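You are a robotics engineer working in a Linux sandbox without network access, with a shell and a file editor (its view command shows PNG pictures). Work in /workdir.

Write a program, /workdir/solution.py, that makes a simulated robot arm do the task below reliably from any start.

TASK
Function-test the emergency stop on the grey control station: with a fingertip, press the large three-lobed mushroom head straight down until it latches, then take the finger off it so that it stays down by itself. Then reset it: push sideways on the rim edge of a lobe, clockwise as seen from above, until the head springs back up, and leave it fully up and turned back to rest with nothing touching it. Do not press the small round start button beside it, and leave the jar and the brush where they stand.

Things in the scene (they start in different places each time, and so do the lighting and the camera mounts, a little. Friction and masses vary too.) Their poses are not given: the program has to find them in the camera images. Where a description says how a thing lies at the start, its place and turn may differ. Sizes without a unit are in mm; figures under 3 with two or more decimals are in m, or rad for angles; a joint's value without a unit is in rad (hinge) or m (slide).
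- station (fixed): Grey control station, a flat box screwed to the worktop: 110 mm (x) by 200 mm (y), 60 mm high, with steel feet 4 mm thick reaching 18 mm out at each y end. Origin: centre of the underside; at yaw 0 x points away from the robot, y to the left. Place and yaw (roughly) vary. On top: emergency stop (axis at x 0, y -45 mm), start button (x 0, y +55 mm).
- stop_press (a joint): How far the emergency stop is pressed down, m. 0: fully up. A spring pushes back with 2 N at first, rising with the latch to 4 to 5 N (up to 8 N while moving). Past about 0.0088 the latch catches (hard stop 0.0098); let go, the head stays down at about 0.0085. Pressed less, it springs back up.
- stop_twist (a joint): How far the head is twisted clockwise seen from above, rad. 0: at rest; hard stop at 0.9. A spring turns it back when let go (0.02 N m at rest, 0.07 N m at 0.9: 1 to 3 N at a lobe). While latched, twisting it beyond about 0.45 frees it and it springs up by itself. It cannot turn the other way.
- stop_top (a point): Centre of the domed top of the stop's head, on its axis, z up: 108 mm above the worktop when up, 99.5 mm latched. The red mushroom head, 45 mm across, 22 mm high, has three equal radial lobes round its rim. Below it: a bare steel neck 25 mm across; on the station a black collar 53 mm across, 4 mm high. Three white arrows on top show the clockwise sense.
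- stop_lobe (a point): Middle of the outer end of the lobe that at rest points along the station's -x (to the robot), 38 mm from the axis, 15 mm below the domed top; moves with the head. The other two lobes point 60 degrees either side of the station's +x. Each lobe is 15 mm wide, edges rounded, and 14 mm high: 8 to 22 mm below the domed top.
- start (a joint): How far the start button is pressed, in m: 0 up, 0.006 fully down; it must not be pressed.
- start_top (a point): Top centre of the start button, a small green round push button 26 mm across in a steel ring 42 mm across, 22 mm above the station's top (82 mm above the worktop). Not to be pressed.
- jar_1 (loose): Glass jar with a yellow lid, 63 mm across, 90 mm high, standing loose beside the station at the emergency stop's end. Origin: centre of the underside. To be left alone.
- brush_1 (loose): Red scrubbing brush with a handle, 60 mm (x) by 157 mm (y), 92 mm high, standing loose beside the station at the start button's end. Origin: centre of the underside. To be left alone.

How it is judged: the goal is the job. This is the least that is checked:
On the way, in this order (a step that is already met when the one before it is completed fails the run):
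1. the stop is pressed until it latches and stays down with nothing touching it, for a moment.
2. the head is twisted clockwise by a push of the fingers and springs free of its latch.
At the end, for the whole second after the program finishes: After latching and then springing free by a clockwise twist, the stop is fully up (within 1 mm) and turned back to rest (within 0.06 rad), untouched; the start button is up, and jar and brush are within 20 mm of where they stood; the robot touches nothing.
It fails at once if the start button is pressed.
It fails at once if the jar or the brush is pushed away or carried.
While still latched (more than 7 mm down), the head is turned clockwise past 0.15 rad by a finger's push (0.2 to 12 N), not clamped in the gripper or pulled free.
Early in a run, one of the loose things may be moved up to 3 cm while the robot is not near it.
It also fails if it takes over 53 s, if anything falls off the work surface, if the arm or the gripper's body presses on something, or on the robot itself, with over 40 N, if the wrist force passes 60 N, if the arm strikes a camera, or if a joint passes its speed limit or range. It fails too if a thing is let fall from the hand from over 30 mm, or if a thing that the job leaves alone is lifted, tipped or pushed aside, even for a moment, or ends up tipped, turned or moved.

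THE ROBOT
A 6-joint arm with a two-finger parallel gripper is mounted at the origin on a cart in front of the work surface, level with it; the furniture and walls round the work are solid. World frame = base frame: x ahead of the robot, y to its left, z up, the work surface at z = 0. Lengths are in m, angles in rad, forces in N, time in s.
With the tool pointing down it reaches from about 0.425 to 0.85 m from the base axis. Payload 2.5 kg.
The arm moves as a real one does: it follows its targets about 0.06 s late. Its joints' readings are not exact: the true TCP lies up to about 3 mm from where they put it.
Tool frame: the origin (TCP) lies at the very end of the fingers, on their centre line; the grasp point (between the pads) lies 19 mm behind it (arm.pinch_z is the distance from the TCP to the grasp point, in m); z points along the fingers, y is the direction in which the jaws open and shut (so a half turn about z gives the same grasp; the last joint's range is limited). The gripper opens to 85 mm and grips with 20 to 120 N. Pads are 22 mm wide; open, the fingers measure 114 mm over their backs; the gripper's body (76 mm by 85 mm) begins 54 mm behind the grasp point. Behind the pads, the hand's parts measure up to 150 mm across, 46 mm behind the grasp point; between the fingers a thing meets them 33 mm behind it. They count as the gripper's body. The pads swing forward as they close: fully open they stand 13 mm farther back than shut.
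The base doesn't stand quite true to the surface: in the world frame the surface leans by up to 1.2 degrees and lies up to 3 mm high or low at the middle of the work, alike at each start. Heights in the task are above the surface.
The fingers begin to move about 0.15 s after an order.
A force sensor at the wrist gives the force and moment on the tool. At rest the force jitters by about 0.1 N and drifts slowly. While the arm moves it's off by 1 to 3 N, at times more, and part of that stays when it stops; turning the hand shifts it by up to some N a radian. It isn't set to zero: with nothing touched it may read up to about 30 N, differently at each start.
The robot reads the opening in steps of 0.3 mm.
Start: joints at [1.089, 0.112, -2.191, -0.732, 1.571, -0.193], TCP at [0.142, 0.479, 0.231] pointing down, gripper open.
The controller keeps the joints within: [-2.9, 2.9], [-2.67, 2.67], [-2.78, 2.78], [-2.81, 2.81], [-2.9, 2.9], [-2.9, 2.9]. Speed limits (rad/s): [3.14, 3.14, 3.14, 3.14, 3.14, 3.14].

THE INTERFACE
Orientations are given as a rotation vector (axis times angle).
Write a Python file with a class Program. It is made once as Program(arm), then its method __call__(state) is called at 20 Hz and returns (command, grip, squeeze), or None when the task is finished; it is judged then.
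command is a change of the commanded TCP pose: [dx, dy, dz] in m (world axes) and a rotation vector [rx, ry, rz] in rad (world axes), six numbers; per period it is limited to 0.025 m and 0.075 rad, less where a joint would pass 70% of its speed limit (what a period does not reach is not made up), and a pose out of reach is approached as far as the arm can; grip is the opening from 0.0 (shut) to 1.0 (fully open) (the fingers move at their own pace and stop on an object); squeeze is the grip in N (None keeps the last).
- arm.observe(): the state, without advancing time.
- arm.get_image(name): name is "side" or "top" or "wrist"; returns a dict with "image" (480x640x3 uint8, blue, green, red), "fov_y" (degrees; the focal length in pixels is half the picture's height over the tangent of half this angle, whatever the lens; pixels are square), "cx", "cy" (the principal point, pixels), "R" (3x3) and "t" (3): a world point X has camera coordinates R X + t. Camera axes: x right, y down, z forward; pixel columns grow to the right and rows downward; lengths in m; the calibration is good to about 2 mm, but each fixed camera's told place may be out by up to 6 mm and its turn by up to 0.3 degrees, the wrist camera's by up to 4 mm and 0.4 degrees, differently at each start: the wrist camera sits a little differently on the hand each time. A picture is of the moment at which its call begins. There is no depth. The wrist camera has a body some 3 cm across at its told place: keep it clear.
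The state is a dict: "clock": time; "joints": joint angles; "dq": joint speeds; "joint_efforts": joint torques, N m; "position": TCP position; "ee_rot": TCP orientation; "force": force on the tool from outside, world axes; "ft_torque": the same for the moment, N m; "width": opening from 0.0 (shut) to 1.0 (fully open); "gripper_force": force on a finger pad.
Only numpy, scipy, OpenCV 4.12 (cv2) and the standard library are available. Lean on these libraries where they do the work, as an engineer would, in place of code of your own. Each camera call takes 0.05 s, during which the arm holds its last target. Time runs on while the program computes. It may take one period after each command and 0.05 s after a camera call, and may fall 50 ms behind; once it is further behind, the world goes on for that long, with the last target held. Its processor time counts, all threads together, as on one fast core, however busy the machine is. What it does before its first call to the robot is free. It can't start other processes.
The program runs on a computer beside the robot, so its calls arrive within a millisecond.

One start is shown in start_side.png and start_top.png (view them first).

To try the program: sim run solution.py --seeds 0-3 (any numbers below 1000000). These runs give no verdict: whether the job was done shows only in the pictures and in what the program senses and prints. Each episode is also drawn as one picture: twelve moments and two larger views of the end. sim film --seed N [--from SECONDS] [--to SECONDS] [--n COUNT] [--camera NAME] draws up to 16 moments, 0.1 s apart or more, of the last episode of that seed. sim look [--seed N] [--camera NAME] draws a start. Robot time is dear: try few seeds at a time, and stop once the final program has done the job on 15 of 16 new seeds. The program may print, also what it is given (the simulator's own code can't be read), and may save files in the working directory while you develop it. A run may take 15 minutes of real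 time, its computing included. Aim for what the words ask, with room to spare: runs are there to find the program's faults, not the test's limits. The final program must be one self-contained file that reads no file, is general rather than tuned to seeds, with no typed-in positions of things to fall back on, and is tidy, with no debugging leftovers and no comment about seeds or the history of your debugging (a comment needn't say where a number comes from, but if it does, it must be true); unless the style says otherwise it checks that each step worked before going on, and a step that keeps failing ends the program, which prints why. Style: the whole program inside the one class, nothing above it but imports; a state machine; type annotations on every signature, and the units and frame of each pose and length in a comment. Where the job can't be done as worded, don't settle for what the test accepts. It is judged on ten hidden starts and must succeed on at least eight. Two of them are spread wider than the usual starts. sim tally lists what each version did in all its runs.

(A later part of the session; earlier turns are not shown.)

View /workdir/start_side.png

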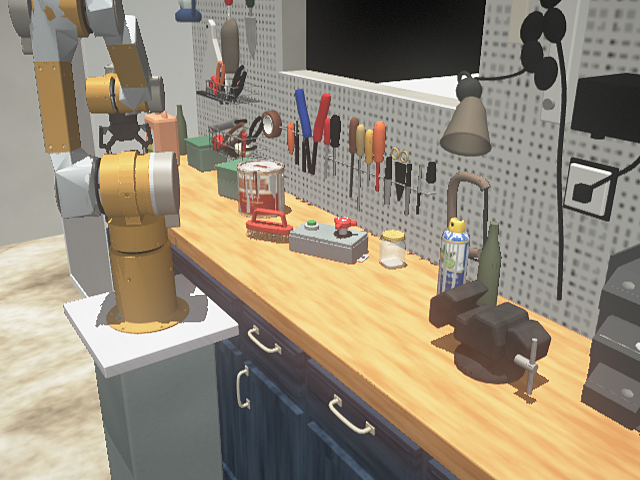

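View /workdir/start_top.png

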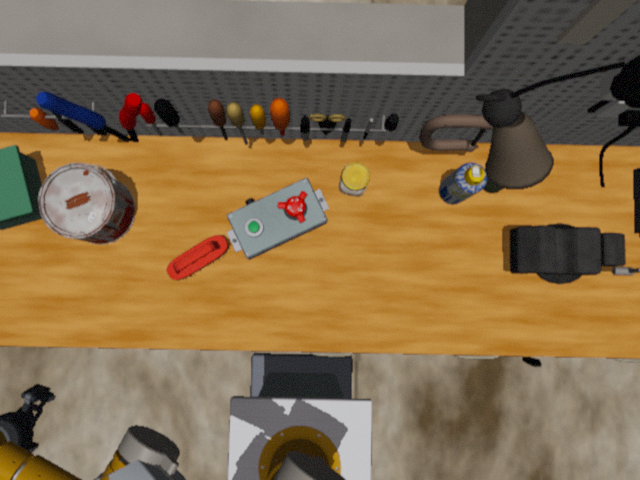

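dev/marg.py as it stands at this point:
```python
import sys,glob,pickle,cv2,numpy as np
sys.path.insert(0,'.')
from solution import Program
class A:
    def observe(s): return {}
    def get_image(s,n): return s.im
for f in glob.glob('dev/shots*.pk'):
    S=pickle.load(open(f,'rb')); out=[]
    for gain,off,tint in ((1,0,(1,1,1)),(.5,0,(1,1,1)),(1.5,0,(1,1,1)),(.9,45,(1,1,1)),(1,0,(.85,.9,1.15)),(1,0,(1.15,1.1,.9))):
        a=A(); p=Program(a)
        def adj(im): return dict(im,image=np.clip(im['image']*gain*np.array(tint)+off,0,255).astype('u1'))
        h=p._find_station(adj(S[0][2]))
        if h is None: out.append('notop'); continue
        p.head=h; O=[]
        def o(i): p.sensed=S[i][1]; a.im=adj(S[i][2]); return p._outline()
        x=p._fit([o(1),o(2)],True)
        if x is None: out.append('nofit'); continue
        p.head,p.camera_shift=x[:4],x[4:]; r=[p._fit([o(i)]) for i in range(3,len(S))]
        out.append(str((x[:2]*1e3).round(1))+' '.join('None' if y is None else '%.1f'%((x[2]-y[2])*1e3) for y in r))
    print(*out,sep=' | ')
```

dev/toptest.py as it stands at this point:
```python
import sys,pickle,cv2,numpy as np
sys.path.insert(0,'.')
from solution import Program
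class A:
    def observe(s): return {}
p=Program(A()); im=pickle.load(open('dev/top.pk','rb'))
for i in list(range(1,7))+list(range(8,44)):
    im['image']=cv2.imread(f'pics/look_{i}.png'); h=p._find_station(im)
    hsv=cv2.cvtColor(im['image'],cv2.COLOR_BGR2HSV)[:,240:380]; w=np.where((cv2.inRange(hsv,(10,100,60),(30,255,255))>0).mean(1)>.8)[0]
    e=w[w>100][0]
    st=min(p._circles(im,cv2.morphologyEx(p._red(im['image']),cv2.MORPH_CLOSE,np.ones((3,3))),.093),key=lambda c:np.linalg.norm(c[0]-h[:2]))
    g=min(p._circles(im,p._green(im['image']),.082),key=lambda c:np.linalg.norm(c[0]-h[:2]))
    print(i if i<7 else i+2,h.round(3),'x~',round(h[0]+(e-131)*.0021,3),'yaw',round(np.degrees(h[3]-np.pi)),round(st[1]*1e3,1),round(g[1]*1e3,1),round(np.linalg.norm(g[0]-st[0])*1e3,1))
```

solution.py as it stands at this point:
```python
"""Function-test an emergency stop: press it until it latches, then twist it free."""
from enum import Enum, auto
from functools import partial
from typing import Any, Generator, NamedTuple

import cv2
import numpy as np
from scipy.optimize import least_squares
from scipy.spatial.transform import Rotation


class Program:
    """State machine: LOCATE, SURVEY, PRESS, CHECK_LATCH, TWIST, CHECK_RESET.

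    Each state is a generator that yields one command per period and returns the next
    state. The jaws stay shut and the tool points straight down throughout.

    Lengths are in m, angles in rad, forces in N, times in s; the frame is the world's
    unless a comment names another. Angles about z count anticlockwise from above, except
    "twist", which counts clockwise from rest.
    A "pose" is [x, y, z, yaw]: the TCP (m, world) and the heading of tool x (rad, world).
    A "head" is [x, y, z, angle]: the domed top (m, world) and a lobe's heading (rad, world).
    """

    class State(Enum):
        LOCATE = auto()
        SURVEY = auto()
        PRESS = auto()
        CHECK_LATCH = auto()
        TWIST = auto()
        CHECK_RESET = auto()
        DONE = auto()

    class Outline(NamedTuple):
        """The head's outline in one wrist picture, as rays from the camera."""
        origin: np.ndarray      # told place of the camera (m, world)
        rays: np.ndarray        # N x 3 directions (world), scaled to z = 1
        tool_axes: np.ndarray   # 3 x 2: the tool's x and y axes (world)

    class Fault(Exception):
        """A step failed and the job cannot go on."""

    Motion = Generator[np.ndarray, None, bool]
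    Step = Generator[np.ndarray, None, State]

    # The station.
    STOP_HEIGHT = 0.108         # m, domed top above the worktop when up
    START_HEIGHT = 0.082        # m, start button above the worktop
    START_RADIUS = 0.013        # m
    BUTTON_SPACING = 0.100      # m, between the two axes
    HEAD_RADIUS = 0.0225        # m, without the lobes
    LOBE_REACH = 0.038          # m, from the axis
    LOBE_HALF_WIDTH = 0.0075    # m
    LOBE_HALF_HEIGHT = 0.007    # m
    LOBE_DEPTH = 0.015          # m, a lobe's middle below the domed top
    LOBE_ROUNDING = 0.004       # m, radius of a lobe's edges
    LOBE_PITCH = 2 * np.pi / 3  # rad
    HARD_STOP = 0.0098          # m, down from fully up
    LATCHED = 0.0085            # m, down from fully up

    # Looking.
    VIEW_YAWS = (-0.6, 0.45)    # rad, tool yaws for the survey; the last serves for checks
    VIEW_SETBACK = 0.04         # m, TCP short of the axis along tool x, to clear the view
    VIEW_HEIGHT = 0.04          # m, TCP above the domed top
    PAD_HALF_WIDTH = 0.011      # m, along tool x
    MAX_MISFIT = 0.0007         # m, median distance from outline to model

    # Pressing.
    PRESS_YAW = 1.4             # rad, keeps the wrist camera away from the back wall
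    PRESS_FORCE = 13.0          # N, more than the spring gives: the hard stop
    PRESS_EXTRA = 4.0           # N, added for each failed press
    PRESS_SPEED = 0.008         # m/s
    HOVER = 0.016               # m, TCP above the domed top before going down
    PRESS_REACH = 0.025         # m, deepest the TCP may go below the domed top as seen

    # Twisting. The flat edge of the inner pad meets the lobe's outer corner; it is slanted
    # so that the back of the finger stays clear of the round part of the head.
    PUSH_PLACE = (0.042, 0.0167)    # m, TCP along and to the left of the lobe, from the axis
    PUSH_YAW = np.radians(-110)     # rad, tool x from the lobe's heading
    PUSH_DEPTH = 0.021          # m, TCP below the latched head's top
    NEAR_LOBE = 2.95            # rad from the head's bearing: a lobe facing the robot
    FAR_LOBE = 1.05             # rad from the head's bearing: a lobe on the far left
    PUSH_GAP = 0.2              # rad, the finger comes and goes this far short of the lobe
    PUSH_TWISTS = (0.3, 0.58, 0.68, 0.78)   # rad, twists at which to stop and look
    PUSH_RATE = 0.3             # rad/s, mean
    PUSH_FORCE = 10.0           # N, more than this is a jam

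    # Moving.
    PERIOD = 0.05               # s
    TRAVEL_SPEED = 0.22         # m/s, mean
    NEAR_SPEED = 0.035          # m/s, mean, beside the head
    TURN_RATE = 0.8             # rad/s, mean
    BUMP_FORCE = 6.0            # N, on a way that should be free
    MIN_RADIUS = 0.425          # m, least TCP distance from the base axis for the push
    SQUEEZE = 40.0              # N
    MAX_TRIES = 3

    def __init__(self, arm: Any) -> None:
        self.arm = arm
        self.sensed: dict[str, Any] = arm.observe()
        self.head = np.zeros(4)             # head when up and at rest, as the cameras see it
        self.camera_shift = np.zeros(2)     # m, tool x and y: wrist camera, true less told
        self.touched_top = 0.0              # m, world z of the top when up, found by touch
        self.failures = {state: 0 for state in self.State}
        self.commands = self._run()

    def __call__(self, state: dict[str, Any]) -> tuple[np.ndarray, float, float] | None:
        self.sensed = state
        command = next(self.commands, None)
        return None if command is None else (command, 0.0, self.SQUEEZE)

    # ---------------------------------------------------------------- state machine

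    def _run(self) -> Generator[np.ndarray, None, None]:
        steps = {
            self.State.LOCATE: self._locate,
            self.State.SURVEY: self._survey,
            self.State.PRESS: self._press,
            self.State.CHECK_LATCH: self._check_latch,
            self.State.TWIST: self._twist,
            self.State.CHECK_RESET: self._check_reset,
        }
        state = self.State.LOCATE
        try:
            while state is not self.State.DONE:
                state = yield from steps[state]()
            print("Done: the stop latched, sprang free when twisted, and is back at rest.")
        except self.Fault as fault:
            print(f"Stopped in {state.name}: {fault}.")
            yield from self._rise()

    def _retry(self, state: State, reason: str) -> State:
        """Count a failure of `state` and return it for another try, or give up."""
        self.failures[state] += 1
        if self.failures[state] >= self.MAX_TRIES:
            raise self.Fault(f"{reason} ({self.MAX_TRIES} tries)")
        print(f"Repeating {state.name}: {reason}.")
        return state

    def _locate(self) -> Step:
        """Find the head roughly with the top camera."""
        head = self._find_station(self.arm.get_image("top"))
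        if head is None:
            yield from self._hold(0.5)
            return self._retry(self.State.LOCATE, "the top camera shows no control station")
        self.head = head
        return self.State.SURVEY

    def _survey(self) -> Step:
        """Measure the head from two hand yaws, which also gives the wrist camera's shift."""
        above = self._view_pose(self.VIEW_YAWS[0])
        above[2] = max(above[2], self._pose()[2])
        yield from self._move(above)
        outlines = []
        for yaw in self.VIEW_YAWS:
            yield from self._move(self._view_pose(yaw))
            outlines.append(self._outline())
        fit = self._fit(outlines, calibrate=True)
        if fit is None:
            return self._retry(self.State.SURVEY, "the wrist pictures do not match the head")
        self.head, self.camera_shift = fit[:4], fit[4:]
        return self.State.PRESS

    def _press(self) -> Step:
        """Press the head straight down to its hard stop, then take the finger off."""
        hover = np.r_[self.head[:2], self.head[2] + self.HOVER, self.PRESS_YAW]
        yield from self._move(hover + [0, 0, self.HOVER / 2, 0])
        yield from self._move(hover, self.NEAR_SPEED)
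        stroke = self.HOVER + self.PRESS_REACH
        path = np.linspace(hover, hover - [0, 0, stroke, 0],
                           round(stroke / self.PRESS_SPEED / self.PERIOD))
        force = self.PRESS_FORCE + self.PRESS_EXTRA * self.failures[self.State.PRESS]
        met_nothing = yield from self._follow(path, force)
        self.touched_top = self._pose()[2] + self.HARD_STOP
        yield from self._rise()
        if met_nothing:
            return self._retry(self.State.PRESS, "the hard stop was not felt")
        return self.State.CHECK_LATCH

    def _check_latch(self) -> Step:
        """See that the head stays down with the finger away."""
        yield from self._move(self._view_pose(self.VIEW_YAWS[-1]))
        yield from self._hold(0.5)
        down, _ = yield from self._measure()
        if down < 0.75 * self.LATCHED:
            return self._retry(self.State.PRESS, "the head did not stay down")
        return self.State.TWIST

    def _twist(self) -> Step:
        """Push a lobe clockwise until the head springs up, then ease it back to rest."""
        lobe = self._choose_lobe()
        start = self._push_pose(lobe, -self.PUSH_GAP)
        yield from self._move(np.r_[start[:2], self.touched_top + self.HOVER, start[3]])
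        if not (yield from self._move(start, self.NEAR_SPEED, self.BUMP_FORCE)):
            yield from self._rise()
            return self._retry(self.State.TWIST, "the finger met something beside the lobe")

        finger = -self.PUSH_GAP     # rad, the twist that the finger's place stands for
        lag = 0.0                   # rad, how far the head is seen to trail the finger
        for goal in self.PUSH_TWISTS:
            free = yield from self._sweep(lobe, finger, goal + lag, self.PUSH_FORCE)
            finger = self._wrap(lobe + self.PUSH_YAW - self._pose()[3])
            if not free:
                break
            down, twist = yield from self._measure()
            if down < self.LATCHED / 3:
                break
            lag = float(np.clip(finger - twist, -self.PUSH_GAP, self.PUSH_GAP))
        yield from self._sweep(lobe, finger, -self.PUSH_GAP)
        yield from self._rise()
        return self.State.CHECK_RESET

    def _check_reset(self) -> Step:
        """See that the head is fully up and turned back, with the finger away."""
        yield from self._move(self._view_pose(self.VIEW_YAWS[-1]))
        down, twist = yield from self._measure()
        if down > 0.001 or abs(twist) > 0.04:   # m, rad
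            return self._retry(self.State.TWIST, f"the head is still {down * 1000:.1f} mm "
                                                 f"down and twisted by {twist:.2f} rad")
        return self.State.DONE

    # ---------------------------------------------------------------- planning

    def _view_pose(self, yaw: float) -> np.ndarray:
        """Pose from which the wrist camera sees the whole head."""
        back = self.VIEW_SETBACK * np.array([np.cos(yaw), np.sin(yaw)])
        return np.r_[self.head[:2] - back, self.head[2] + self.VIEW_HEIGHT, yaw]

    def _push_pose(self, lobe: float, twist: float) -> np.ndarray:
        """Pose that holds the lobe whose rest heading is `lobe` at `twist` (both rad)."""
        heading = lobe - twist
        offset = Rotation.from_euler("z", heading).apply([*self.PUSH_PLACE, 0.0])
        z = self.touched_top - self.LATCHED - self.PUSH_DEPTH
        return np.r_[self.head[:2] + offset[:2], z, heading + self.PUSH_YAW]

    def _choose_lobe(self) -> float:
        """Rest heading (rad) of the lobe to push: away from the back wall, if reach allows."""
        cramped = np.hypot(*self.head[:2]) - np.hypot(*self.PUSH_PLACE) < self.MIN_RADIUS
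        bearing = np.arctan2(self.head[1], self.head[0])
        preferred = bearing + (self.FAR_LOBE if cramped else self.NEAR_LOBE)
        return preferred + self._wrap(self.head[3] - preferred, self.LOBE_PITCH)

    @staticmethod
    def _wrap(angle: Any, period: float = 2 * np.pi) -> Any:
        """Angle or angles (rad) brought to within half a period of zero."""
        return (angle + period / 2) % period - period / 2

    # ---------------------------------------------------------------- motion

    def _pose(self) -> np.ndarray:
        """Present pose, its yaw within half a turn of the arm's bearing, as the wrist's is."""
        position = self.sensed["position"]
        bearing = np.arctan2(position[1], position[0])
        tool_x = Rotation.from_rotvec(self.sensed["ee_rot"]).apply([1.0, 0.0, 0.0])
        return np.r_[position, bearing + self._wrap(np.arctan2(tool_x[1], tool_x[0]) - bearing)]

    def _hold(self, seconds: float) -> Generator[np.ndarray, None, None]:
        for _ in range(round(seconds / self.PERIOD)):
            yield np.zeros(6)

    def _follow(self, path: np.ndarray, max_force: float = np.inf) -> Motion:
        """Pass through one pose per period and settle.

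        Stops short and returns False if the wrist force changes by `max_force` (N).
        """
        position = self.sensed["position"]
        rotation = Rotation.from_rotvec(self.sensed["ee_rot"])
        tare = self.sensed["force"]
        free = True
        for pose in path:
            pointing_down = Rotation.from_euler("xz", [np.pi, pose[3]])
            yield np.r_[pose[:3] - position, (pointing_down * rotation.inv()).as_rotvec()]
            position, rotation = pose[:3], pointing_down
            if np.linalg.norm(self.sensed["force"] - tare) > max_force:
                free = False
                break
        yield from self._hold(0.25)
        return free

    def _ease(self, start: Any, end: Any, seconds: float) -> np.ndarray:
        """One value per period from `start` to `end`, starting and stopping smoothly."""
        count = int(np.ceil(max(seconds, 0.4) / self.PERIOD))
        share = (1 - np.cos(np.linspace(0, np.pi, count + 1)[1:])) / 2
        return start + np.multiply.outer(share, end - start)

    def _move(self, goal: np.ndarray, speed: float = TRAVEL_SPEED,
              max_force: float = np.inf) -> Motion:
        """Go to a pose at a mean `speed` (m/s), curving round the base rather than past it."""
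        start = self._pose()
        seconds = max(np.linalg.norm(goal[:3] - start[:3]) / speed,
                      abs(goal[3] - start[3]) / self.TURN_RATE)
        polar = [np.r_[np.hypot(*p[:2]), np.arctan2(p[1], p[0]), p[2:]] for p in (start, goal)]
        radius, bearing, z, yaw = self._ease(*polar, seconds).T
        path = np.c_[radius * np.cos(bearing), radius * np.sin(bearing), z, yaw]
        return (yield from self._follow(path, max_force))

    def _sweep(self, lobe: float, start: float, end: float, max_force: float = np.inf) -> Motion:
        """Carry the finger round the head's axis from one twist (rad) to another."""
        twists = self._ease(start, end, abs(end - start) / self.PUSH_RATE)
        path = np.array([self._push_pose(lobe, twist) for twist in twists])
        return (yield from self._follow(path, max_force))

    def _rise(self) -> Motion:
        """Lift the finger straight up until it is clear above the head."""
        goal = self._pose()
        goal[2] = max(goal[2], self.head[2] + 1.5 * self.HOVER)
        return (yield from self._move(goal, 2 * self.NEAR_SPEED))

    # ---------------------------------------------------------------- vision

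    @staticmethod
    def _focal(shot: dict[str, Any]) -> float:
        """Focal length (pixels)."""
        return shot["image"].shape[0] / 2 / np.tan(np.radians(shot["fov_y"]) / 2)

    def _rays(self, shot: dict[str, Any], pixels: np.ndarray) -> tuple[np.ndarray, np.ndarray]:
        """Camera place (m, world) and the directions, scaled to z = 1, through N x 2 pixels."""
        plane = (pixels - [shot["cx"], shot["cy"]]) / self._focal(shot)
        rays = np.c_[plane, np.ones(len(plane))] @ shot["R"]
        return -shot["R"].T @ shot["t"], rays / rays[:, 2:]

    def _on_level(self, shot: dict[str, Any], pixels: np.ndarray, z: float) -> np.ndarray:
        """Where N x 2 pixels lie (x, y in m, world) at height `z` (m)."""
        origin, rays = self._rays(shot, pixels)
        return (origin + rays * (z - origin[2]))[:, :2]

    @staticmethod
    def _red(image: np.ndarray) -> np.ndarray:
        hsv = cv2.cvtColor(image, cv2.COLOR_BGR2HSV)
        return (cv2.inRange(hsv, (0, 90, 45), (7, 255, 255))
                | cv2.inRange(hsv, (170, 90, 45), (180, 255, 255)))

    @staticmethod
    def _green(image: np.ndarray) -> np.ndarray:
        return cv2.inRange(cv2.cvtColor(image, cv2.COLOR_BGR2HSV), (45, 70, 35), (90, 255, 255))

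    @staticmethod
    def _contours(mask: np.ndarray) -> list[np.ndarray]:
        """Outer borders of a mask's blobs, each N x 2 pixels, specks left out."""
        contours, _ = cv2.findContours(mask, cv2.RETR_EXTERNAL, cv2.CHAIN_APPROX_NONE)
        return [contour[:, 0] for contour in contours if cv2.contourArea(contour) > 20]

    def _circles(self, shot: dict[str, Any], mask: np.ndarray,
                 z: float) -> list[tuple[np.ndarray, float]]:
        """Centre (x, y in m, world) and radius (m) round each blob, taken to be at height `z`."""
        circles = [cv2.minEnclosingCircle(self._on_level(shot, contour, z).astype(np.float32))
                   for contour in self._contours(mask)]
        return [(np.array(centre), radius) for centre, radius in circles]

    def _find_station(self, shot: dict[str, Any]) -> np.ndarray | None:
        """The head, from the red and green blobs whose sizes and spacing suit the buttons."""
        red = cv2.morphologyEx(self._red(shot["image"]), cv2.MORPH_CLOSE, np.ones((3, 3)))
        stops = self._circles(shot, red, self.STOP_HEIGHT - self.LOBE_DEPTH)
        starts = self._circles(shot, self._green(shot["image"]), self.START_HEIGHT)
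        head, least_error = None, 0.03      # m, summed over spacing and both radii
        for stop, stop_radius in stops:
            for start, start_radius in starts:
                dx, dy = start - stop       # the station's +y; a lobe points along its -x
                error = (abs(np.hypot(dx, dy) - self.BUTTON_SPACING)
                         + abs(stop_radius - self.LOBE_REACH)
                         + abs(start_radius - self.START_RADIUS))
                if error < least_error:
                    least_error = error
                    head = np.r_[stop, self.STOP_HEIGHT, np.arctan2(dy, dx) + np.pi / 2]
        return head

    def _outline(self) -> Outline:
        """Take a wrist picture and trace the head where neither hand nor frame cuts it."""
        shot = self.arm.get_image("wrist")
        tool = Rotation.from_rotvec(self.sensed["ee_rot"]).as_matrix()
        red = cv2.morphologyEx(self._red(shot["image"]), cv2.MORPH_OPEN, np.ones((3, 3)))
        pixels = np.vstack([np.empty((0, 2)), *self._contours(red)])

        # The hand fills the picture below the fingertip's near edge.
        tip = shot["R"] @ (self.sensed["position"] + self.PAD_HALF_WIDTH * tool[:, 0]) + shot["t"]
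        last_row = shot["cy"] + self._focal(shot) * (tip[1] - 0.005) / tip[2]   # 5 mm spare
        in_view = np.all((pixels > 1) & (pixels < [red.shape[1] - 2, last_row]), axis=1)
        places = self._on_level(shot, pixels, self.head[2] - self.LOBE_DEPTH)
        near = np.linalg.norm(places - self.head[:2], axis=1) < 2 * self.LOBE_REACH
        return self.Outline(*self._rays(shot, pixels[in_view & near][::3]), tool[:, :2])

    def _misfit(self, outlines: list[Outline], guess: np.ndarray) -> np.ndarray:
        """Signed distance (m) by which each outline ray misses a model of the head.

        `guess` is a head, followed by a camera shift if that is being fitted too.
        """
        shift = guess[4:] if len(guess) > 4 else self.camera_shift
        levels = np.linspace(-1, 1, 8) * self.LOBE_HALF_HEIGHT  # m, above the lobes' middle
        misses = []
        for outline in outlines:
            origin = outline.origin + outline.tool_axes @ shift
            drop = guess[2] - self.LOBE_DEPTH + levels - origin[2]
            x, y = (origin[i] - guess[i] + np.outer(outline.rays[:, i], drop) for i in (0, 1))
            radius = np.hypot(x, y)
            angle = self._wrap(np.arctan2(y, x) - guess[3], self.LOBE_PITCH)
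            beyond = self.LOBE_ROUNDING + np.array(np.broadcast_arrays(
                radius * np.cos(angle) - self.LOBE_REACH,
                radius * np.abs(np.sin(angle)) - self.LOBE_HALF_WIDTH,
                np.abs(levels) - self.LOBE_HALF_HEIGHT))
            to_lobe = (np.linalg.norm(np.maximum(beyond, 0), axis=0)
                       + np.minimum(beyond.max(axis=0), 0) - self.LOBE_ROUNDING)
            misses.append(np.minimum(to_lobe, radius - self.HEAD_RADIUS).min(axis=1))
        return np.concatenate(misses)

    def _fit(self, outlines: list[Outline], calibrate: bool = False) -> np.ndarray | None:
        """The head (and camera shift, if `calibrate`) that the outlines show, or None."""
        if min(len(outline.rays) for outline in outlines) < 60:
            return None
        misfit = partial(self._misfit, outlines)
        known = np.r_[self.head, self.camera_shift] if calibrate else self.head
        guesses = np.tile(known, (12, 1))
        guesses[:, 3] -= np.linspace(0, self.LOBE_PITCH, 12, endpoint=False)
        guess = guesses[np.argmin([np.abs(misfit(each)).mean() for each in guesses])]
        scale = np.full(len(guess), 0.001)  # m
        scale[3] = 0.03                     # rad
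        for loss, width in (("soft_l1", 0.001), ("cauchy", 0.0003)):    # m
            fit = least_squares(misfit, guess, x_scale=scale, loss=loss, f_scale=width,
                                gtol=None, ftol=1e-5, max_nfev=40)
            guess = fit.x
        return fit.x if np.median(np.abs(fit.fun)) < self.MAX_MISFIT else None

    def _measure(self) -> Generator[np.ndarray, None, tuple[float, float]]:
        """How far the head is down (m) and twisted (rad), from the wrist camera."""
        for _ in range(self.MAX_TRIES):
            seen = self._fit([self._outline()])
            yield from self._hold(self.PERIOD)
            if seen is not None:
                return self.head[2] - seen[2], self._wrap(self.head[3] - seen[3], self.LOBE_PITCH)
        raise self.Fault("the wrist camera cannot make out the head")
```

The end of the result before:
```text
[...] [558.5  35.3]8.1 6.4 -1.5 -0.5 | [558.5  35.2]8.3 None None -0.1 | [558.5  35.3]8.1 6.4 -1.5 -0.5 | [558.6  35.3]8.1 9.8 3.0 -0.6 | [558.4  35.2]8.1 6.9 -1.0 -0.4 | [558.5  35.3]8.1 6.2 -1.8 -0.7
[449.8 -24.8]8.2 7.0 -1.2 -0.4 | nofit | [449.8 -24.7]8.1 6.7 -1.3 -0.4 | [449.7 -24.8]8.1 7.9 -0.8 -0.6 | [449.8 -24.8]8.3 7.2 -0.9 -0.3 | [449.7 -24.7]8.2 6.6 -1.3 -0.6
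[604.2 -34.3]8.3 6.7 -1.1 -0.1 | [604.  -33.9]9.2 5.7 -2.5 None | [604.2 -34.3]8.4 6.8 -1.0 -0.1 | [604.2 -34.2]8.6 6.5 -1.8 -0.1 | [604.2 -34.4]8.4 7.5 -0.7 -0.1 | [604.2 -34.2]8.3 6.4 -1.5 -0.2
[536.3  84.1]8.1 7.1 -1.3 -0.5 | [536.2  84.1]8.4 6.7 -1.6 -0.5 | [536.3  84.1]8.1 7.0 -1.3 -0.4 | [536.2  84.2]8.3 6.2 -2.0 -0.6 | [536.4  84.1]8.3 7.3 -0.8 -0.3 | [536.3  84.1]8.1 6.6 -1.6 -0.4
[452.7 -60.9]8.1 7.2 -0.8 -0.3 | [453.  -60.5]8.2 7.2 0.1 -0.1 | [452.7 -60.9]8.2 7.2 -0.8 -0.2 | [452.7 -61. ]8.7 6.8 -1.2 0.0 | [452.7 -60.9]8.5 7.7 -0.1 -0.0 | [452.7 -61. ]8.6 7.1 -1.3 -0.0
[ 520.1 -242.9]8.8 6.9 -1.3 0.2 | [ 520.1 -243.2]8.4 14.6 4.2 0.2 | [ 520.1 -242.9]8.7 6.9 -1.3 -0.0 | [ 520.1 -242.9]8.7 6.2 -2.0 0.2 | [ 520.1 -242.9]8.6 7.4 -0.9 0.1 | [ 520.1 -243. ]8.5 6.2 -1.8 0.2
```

```bash
cd /workdir; cat > dev/col.py <<'E'
import sys,glob,pickle,cv2,numpy as np
sys.path.insert(0,'.')
from solution import Program
T=[]
for f in glob.glob('dev/shots*.pk'):
    S=pickle.load(open(f,'rb')); R=[];N=[];W=[]
    for n,st,im in S[1:]:
        I=im['image']; h=cv2.cvtColor(I,cv2.COLOR_BGR2HSV).astype(int); m=Program._red(I); m=cv2.morphologyEx(m,cv2.MORPH_OPEN,np.ones((3,3)))
        h[...,0]=(h[...,0]+90)%180-90; c=I[...,2].astype(int)-I[...,:2].max(-1); h=np.dstack([h,c])
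        R.append(h[cv2.erode(m,np.ones((3,3)))>0]); o=cv2.dilate(m,np.ones((7,7)))==0
        N.append(h[o&(abs(h[...,0])<8)]); W.append(h[o&(h[...,1]>100)&(h[...,2]>50)&(h[...,0]>0)&(h[...,0]<30)])
    R,N,W=map(np.vstack,(R,N,W)); print('red',np.percentile(R,.2,0),np.percentile(R,99.8,0),'other',np.percentile(N,99,0),'wood',np.percentile(W,.5,0)[0])
    T.append(S[5][2]['image'])
cv2.imwrite('m.png',np.vstack([np.hstack(T[:3]),np.hstack(T[3:6])]))
E
python3 dev/col.py
```

View /workdir/m.png

```text
red [  0. 141.  93.  53.] [  2. 194. 217. 153.] other [  6.  76. 134.  15.] wood 13.0
red [ -2. 135.  48.  26.] [  5. 195. 189. 134.] other [ 7. 85. 74.  9.] wood 14.0
red [ -1. 166.  59.  39.] [  3. 208. 196. 140.] other [  5.    73.   123.84   5.  ] wood 14.0
red [ -1. 156.  78.  46.] [  3. 200. 220. 155.] other [  6.  22. 201.   7.] wood 13.0
red [  0. 153.  95.  59.] [  2. 189. 234. 157.] other [ 6. 61. 84. 10.] wood 14.0
red [ -1. 150.  62.  35.] [  3. 201. 205. 141.] other [  6.  51. 190.   9.] wood 13.0
red [ -1. 158.  67.  40.] [  3. 204. 186. 131.] other [  6.  49. 112.   6.] wood 13.0
```

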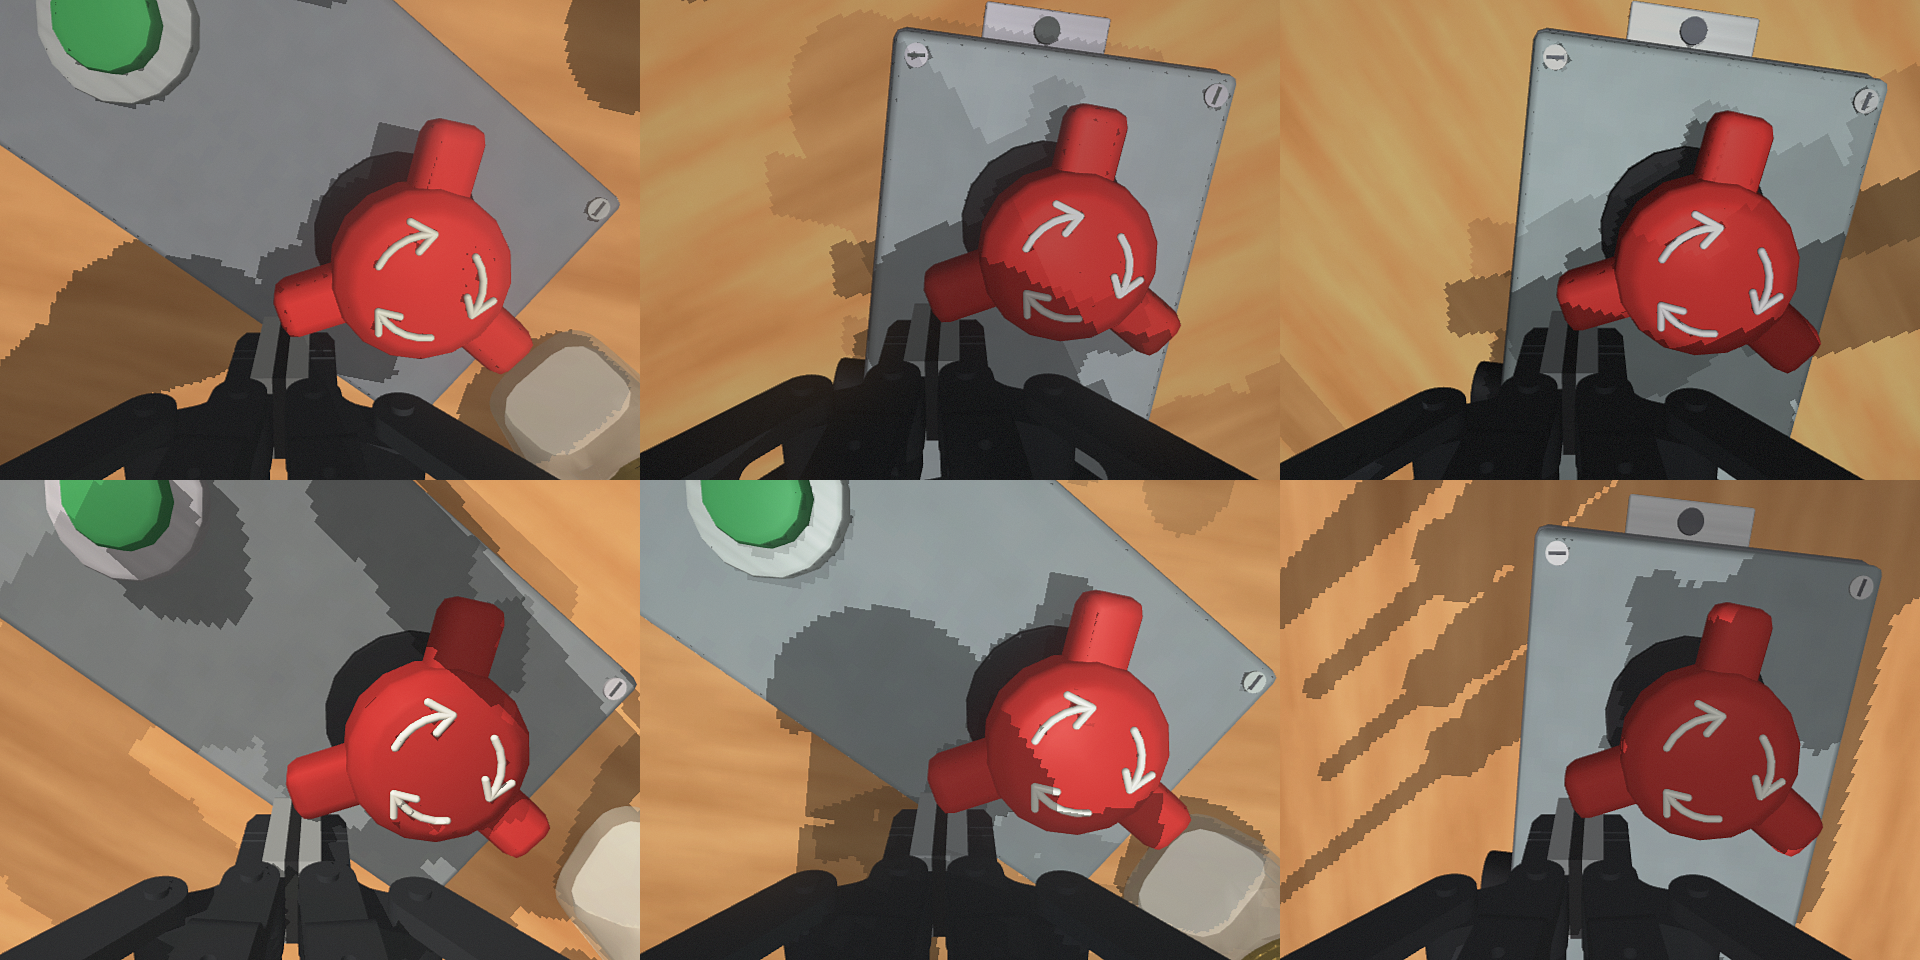

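```bash
cd /workdir; python3 - <<'E'
s=open('solution.py').read()
a=s[s.index("        hsv = cv2.cvtColor(image, cv2.COLOR_BGR2HSV)\n"):s.index("    @staticmethod\n    def _green")]
s=s.replace(a,'''        """Mask of the red pixels, lit or shaded."""
        hue, saturation, _ = cv2.split(cv2.cvtColor(image, cv2.COLOR_BGR2HSV))
        blue, green, red = cv2.split(image)
        coloured = (saturation > 85) & (cv2.subtract(red, cv2.max(blue, green)) > 12)
        return (coloured & ((hue <= 6) | (hue >= 170))).astype(np.uint8)

''')
s=s.replace('''    def _green(image: np.ndarray) -> np.ndarray:
''','''    def _green(image: np.ndarray) -> np.ndarray:
        """Mask of the green pixels."""
''')
open('solution.py','w').write(s)
E
python3 dev/marg.py; python3 dev/toptest.py | awk '{print $(NF-2),$(NF-1),$NF}' | tr '\n' ';'
```

```text
[ 515.1 -218.9]8.4 6.9 -1.4 -0.4 | [ 515.1 -218.8]8.4 6.8 -1.3 -0.4 | [ 515.1 -218.9]8.4 6.9 -1.4 -0.4 | [ 515.1 -218.9]8.5 6.7 -1.7 -0.5 | [ 515.1 -218.8]8.0 -6.0 -14.8 -0.5 | [ 515.1 -218.9]8.0 6.7 -1.7 -0.4
[558.5  35.3]8.1 6.6 -1.5 -0.4 | [558.5  35.3]8.1 6.4 -1.4 -0.5 | [558.5  35.3]8.1 6.6 -1.5 -0.4 | [558.6  35.3]8.0 9.7 1.1 -0.8 | [558.4  35.2]8.1 6.8 -1.5 -0.4 | [558.5  35.3]8.0 6.2 -1.8 -0.7
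[449.8 -24.8]8.0 6.7 -1.4 -0.5 | [449.8 -24.8]8.3 7.0 -1.4 -0.5 | [449.8 -24.8]8.1 6.7 -1.2 -0.3 | [449.7 -24.8]8.2 7.0 -1.0 -0.6 | [449.8 -24.7]8.2 7.3 -0.7 -0.1 | [449.7 -24.7]8.3 6.6 -1.5 -0.4
[604.2 -34.3]8.4 6.9 -0.9 -0.1 | [604.2 -34.2]8.5 6.8 -1.1 -0.1 | [604.2 -34.3]8.4 6.9 -0.9 -0.1 | [604.1 -34.2]8.4 6.5 -1.7 -0.1 | [604.2 -34.3]8.2 7.5 -0.7 -0.1 | [604.2 -34.2]8.4 6.6 -1.4 -0.1
[536.3  84.1]8.1 7.3 -1.2 -0.5 | [536.3  84.1]8.2 7.1 -1.0 -0.5 | [536.3  84.1]8.2 7.3 -1.2 -0.5 | [536.2  84.1]8.4 6.2 -1.9 -0.4 | [536.4  84. ]8.5 7.1 -3.8 0.1 | [536.3  84.1]8.0 6.4 -1.5 -0.5
[452.7 -61. ]8.3 7.3 -0.6 -0.0 | [452.7 -60.9]8.2 7.0 -1.0 -0.0 | [452.7 -61. ]8.3 7.3 -0.6 -0.0 | [452.7 -61. ]8.6 6.9 -1.2 -0.2 | [452.6 -61. ]8.6 7.9 -0.1 -0.2 | [452.6 -61. ]8.6 6.8 -1.2 -0.1
[ 520.1 -242.9]8.7 6.9 -1.5 0.1 | [ 520.1 -242.9]8.8 6.8 -1.2 0.2 | [ 520.1 -242.9]8.7 6.9 -1.5 -0.0 | [ 520.1 -242.9]8.5 6.2 -2.1 0.1 | [ 520.2 -243. ]8.7 7.4 -0.9 0.1 | [ 520.1 -243. ]8.5 6.2 -1.9 0.2
38.0 12.3 100.1;36.9 11.8 97.8;37.2 11.8 99.1;37.3 12.1 99.7;37.1 11.8 96.9;37.0 11.6 97.6;36.6 11.2 96.3;37.3 12.2 99.2;36.5 11.7 97.3;37.2 12.2 97.8;38.3 12.6 99.1;37.7 11.7 98.8;36.9 12.2 96.9;38.1 12.3 99.8;37.0 12.1 97.2;36.7 11.1 96.3;37.9 12.4 99.0;36.5 11.3 98.3;37.0 11.6 96.9;37.4 12.2 96.6;37.9 12.2 99.9;37.4 11.9 98.3;37.3 11.4 97.2;37.1 11.8 97.6;37.4 11.6 99.4;37.7 11.7 97.9;36.9 11.8 98.5;36.6 11.6 97.9;37.1 12.0 97.9;37.0 12.6 97.5;37.9 12.1 99.2;37.4 11.7 98.8;37.5 11.5 99.2;37.0 11.9 98.3;37.5 11.8 100.3;37.0 11.8 98.8;37.8 11.4 99.7;37.5 11.7 98.9;37.2 11.9 97.5;37.5 11.9 99.0;38.2 12.3 99.7;37.4 12.3 99.0;
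```

```bash
cd /workdir; python3 - <<'E'
s=open('solution.py').read()
s=s.replace("if down < self.LATCHED / 3:","if twist > self.RELEASE_TWIST and down < self.LATCHED / 3:")
s=s.replace("""    LATCHED = 0.0085            # m, down from fully up
""","""    LATCHED = 0.0085            # m, down from fully up
    RELEASE_TWIST = 0.45        # rad, the latch lets go at about this twist
""")
open('solution.py','w').write(s)
E
sim run solution.py --seeds 1000-1007
```

```text
seed 1000: ran (25.95 s)
  peaks (forces smoothed over 0.04 s; joint_speed as a share of its limit): {'wrist_N': 19.66, 'joint_speed': 0.51}
  printed:
    Done: the stop latched, sprang free when twisted, and is back at rest.
seed 1001: ran (28.85 s)
  peaks (forces smoothed over 0.04 s; joint_speed as a share of its limit): {'wrist_N': 20.86, 'joint_speed': 0.53}
  printed:
    Done: the stop latched, sprang free when twisted, and is back at rest.
seed 1002: ran (26.8 s)
  peaks (forces smoothed over 0.04 s; joint_speed as a share of its limit): {'wrist_N': 19.84, 'joint_speed': 0.42}
  printed:
    Done: the stop latched, sprang free when twisted, and is back at rest.
seed 1003: ran (27.65 s)
  peaks (forces smoothed over 0.04 s; joint_speed as a share of its limit): {'wrist_N': 18.89, 'joint_speed': 0.41}
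  printed:
    Done: the stop latched, sprang free when twisted, and is back at rest.
seed 1004: ran (28.15 s)
  peaks (forces smoothed over 0.04 s; joint_speed as a share of its limit): {'wrist_N': 19.32, 'joint_speed': 0.41}
  printed:
    Done: the stop latched, sprang free when twisted, and is back at rest.
seed 1005: ran (25.95 s)
  peaks (forces smoothed over 0.04 s; joint_speed as a share of its limit): {'wrist_N': 18.29, 'joint_speed': 0.45}
  printed:
    Done: the stop latched, sprang free when twisted, and is back at rest.
seed 1006: ran (27.35 s)
  peaks (forces smoothed over 0.04 s; joint_speed as a share of its limit): {'wrist_N': 18.96, 'joint_speed': 0.46}
  printed:
    Done: the stop latched, sprang free when twisted, and is back at rest.
seed 1007: ran (27.15 s)
  peaks (forces smoothed over 0.04 s; joint_speed as a share of its limit): {'wrist_N': 21.5, 'joint_speed': 0.45}
  printed:
    Done: the stop latched, sprang free when twisted, and is back at rest.
seed 1000 drawn, picture: /workdir/pics/film_18_1000.png
seed 1001 drawn, picture: /workdir/pics/film_18_1001.png
seed 1002 drawn, picture: /workdir/pics/film_18_1002.png
seed 1003 drawn, picture: /workdir/pics/film_18_1003.png
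seed 1004 drawn, picture: /workdir/pics/film_18_1004.png
seed 1005 drawn, picture: /workdir/pics/film_18_1005.png
seed 1006 drawn, picture: /workdir/pics/film_18_1006.png
seed 1007 drawn, picture: /workdir/pics/film_18_1007.png
8 run
```

```bash
cd /workdir; sim run solution.py --seeds 1008-1015 | grep -v printed; sim tally; python3 -c "
import cv2,numpy as np,glob
f=sorted(glob.glob('pics/film_*_10[01]?.png'),key=lambda n:n[-8:]);print(len(f))
a=[cv2.imread(n) for n in f]
t=[np.hstack([cv2.resize(i[675:,:600],(240,180),interpolation=cv2.INTER_AREA),cv2.resize(i[775:1015,720:1120],(300,180),interpolation=cv2.INTER_AREA)]) for i in a]
cv2.imwrite('m.png',np.vstack([np.hstack(t[i:i+4]) for i in range(0,16,4)]))"
```

View /workdir/m.png

```text
seed 1008: ran (27.0 s)
  peaks (forces smoothed over 0.04 s; joint_speed as a share of its limit): {'wrist_N': 19.29, 'joint_speed': 0.41}
    Done: the stop latched, sprang free when twisted, and is back at rest.
seed 1009: ran (25.9 s)
  peaks (forces smoothed over 0.04 s; joint_speed as a share of its limit): {'wrist_N': 17.49, 'joint_speed': 0.42}
    Done: the stop latched, sprang free when twisted, and is back at rest.
seed 1010: ran (26.3 s)
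  peaks (forces smoothed over 0.04 s; joint_speed as a share of its limit): {'wrist_N': 17.58, 'joint_speed': 0.41}
    Done: the stop latched, sprang free when twisted, and is back at rest.
seed 1011: ran (26.6 s)
  peaks (forces smoothed over 0.04 s; joint_speed as a share of its limit): {'wrist_N': 17.78, 'joint_speed': 0.41}
    Done: the stop latched, sprang free when twisted, and is back at rest.
seed 1012: ran (25.45 s)
  peaks (forces smoothed over 0.04 s; joint_speed as a share of its limit): {'wrist_N': 17.83, 'joint_speed': 0.43}
    Done: the stop latched, sprang free when twisted, and is back at rest.
seed 1013: ran (24.85 s)
  peaks (forces smoothed over 0.04 s; joint_speed as a share of its limit): {'wrist_N': 18.12, 'joint_speed': 0.47}
    Done: the stop latched, sprang free when twisted, and is back at rest.
seed 1014: ran (26.8 s)
  peaks (forces smoothed over 0.04 s; joint_speed as a share of its limit): {'wrist_N': 21.84, 'joint_speed': 0.46}
    Done: the stop latched, sprang free when twisted, and is back at rest.
seed 1015: ran (27.9 s)
  peaks (forces smoothed over 0.04 s; joint_speed as a share of its limit): {'wrist_N': 20.56, 'joint_speed': 0.43}
    Done: the stop latched, sprang free when twisted, and is back at rest.
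seed 1008 drawn, picture: /workdir/pics/film_26_1008.png
seed 1009 drawn, picture: /workdir/pics/film_26_1009.png
seed 1010 drawn, picture: /workdir/pics/film_26_1010.png
seed 1011 drawn, picture: /workdir/pics/film_26_1011.png
seed 1012 drawn, picture: /workdir/pics/film_26_1012.png
seed 1013 drawn, picture: /workdir/pics/film_26_1013.png
seed 1014 drawn, picture: /workdir/pics/film_26_1014.png
seed 1015 drawn, picture: /workdir/pics/film_26_1015.png
8 run
version 1, dev/p0.py: 1 runs, on seeds 1; peak wrist force 0 N, highest fall 0 mm, largest shift of a thing to be left alone 0 mm
version 2, dev/p1.py: 1 runs, on seeds 1; peak wrist force 19 N, highest fall 0 mm, largest shift of a thing to be left alone 0 mm
version 3, dev/dbg.py: 5 runs, on seeds 1,4,23,32,44; peak wrist force 21 N, highest fall 0 mm, largest shift of a thing to be left alone 0 mm
version 4, dev/dbg.py: 3 runs, on seeds 11,13,32; peak wrist force 20 N, highest fall 0 mm, largest shift of a thing to be left alone 0 mm
version 5, solution.py as it stands: 16 runs, on seeds 1000-1015; peak wrist force 22 N, highest fall 0 mm, largest shift of a thing to be left alone 0 mm
16
```

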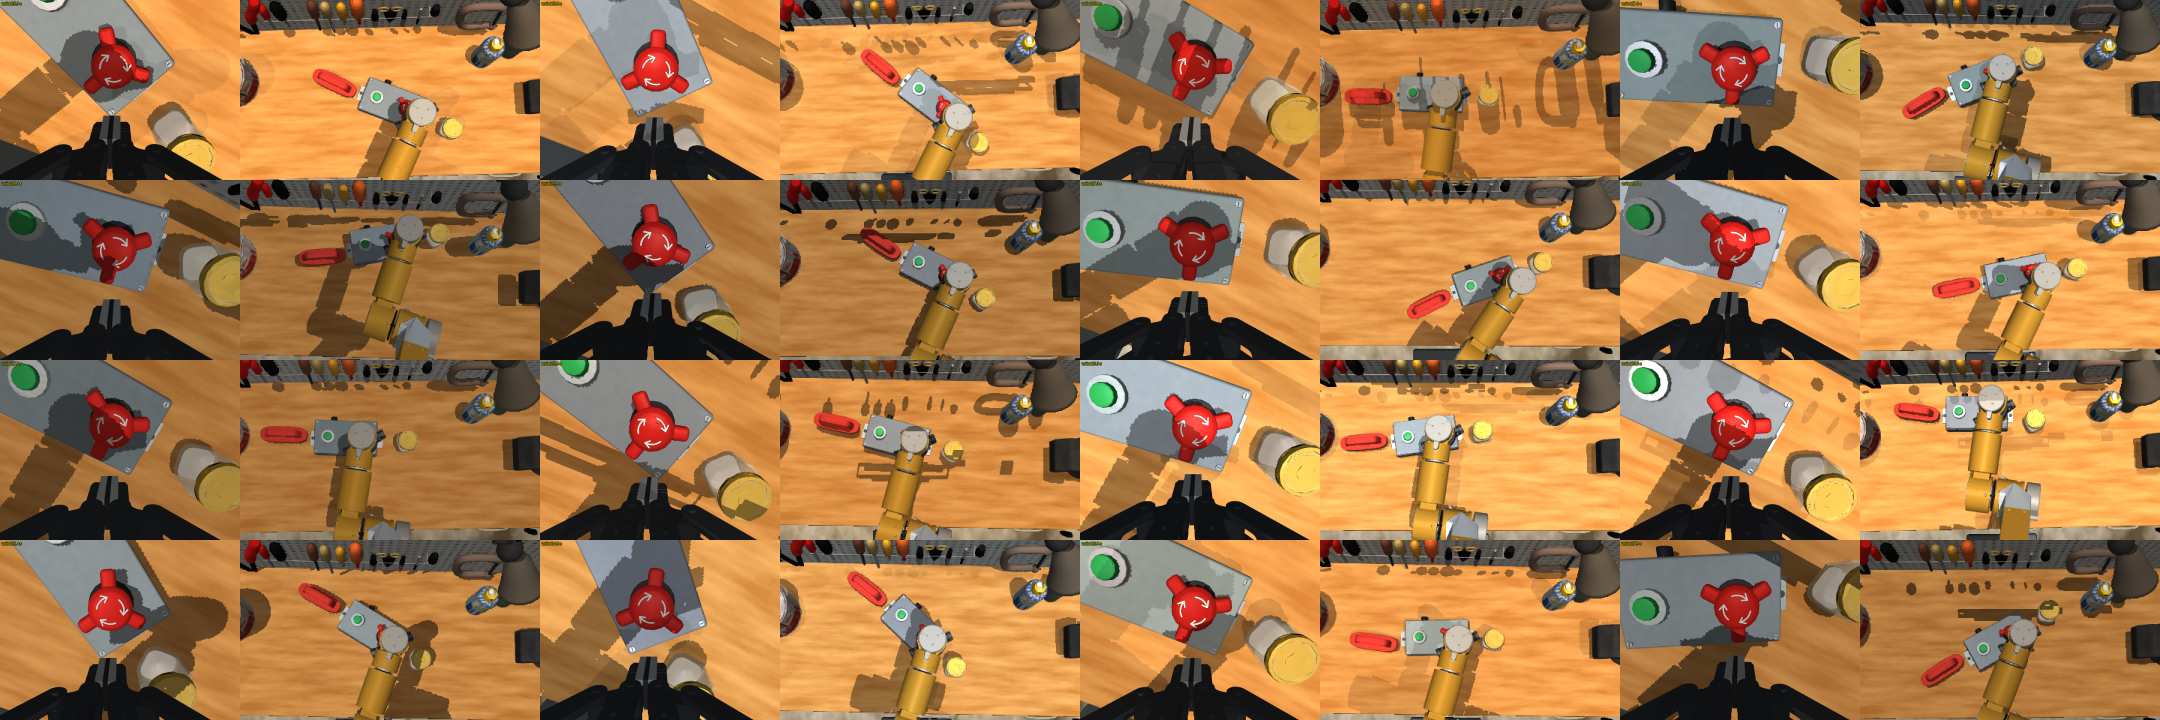

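```bash
cd /workdir; cp solution.py dev/tested.py; python3 - <<'E'
s=open('solution.py').read()
s=s.split('\n',1)[1].replace('''    """State machine: LOCATE''','''    """Function-test an emergency stop: press it until it latches, then twist it free.

    State machine: LOCATE''')
open('solution.py','w').write(s)
E
diff dev/tested.py solution.py; python3 dev/toptest.py | wc -l; head -25 solution.py
```

```text
1d0
< """Function-test an emergency stop: press it until it latches, then twist it free."""
13c12,14
<     """State machine: LOCATE, SURVEY, PRESS, CHECK_LATCH, TWIST, CHECK_RESET.
---
>     """Function-test an emergency stop: press it until it latches, then twist it free.
> 
>     State machine: LOCATE, SURVEY, PRESS, CHECK_LATCH, TWIST, CHECK_RESET.
42
from enum import Enum, auto
from functools import partial
from typing import Any, Generator, NamedTuple

import cv2
import numpy as np
from scipy.optimize import least_squares
from scipy.spatial.transform import Rotation


class Program:
    """Function-test an emergency stop: press it until it latches, then twist it free.

    State machine: LOCATE, SURVEY, PRESS, CHECK_LATCH, TWIST, CHECK_RESET.

    Each state is a generator that yields one command per period and returns the next
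    state. The jaws stay shut and the tool points straight down throughout.

    Lengths are in m, angles in rad, forces in N, times in s; the frame is the world's
    unless a comment names another. Angles about z count anticlockwise from above, except
    "twist", which counts clockwise from rest.
    A "pose" is [x, y, z, yaw]: the TCP (m, world) and the heading of tool x (rad, world).
    A "head" is [x, y, z, angle]: the domed top (m, world) and a lobe's heading (rad, world).
    """
```

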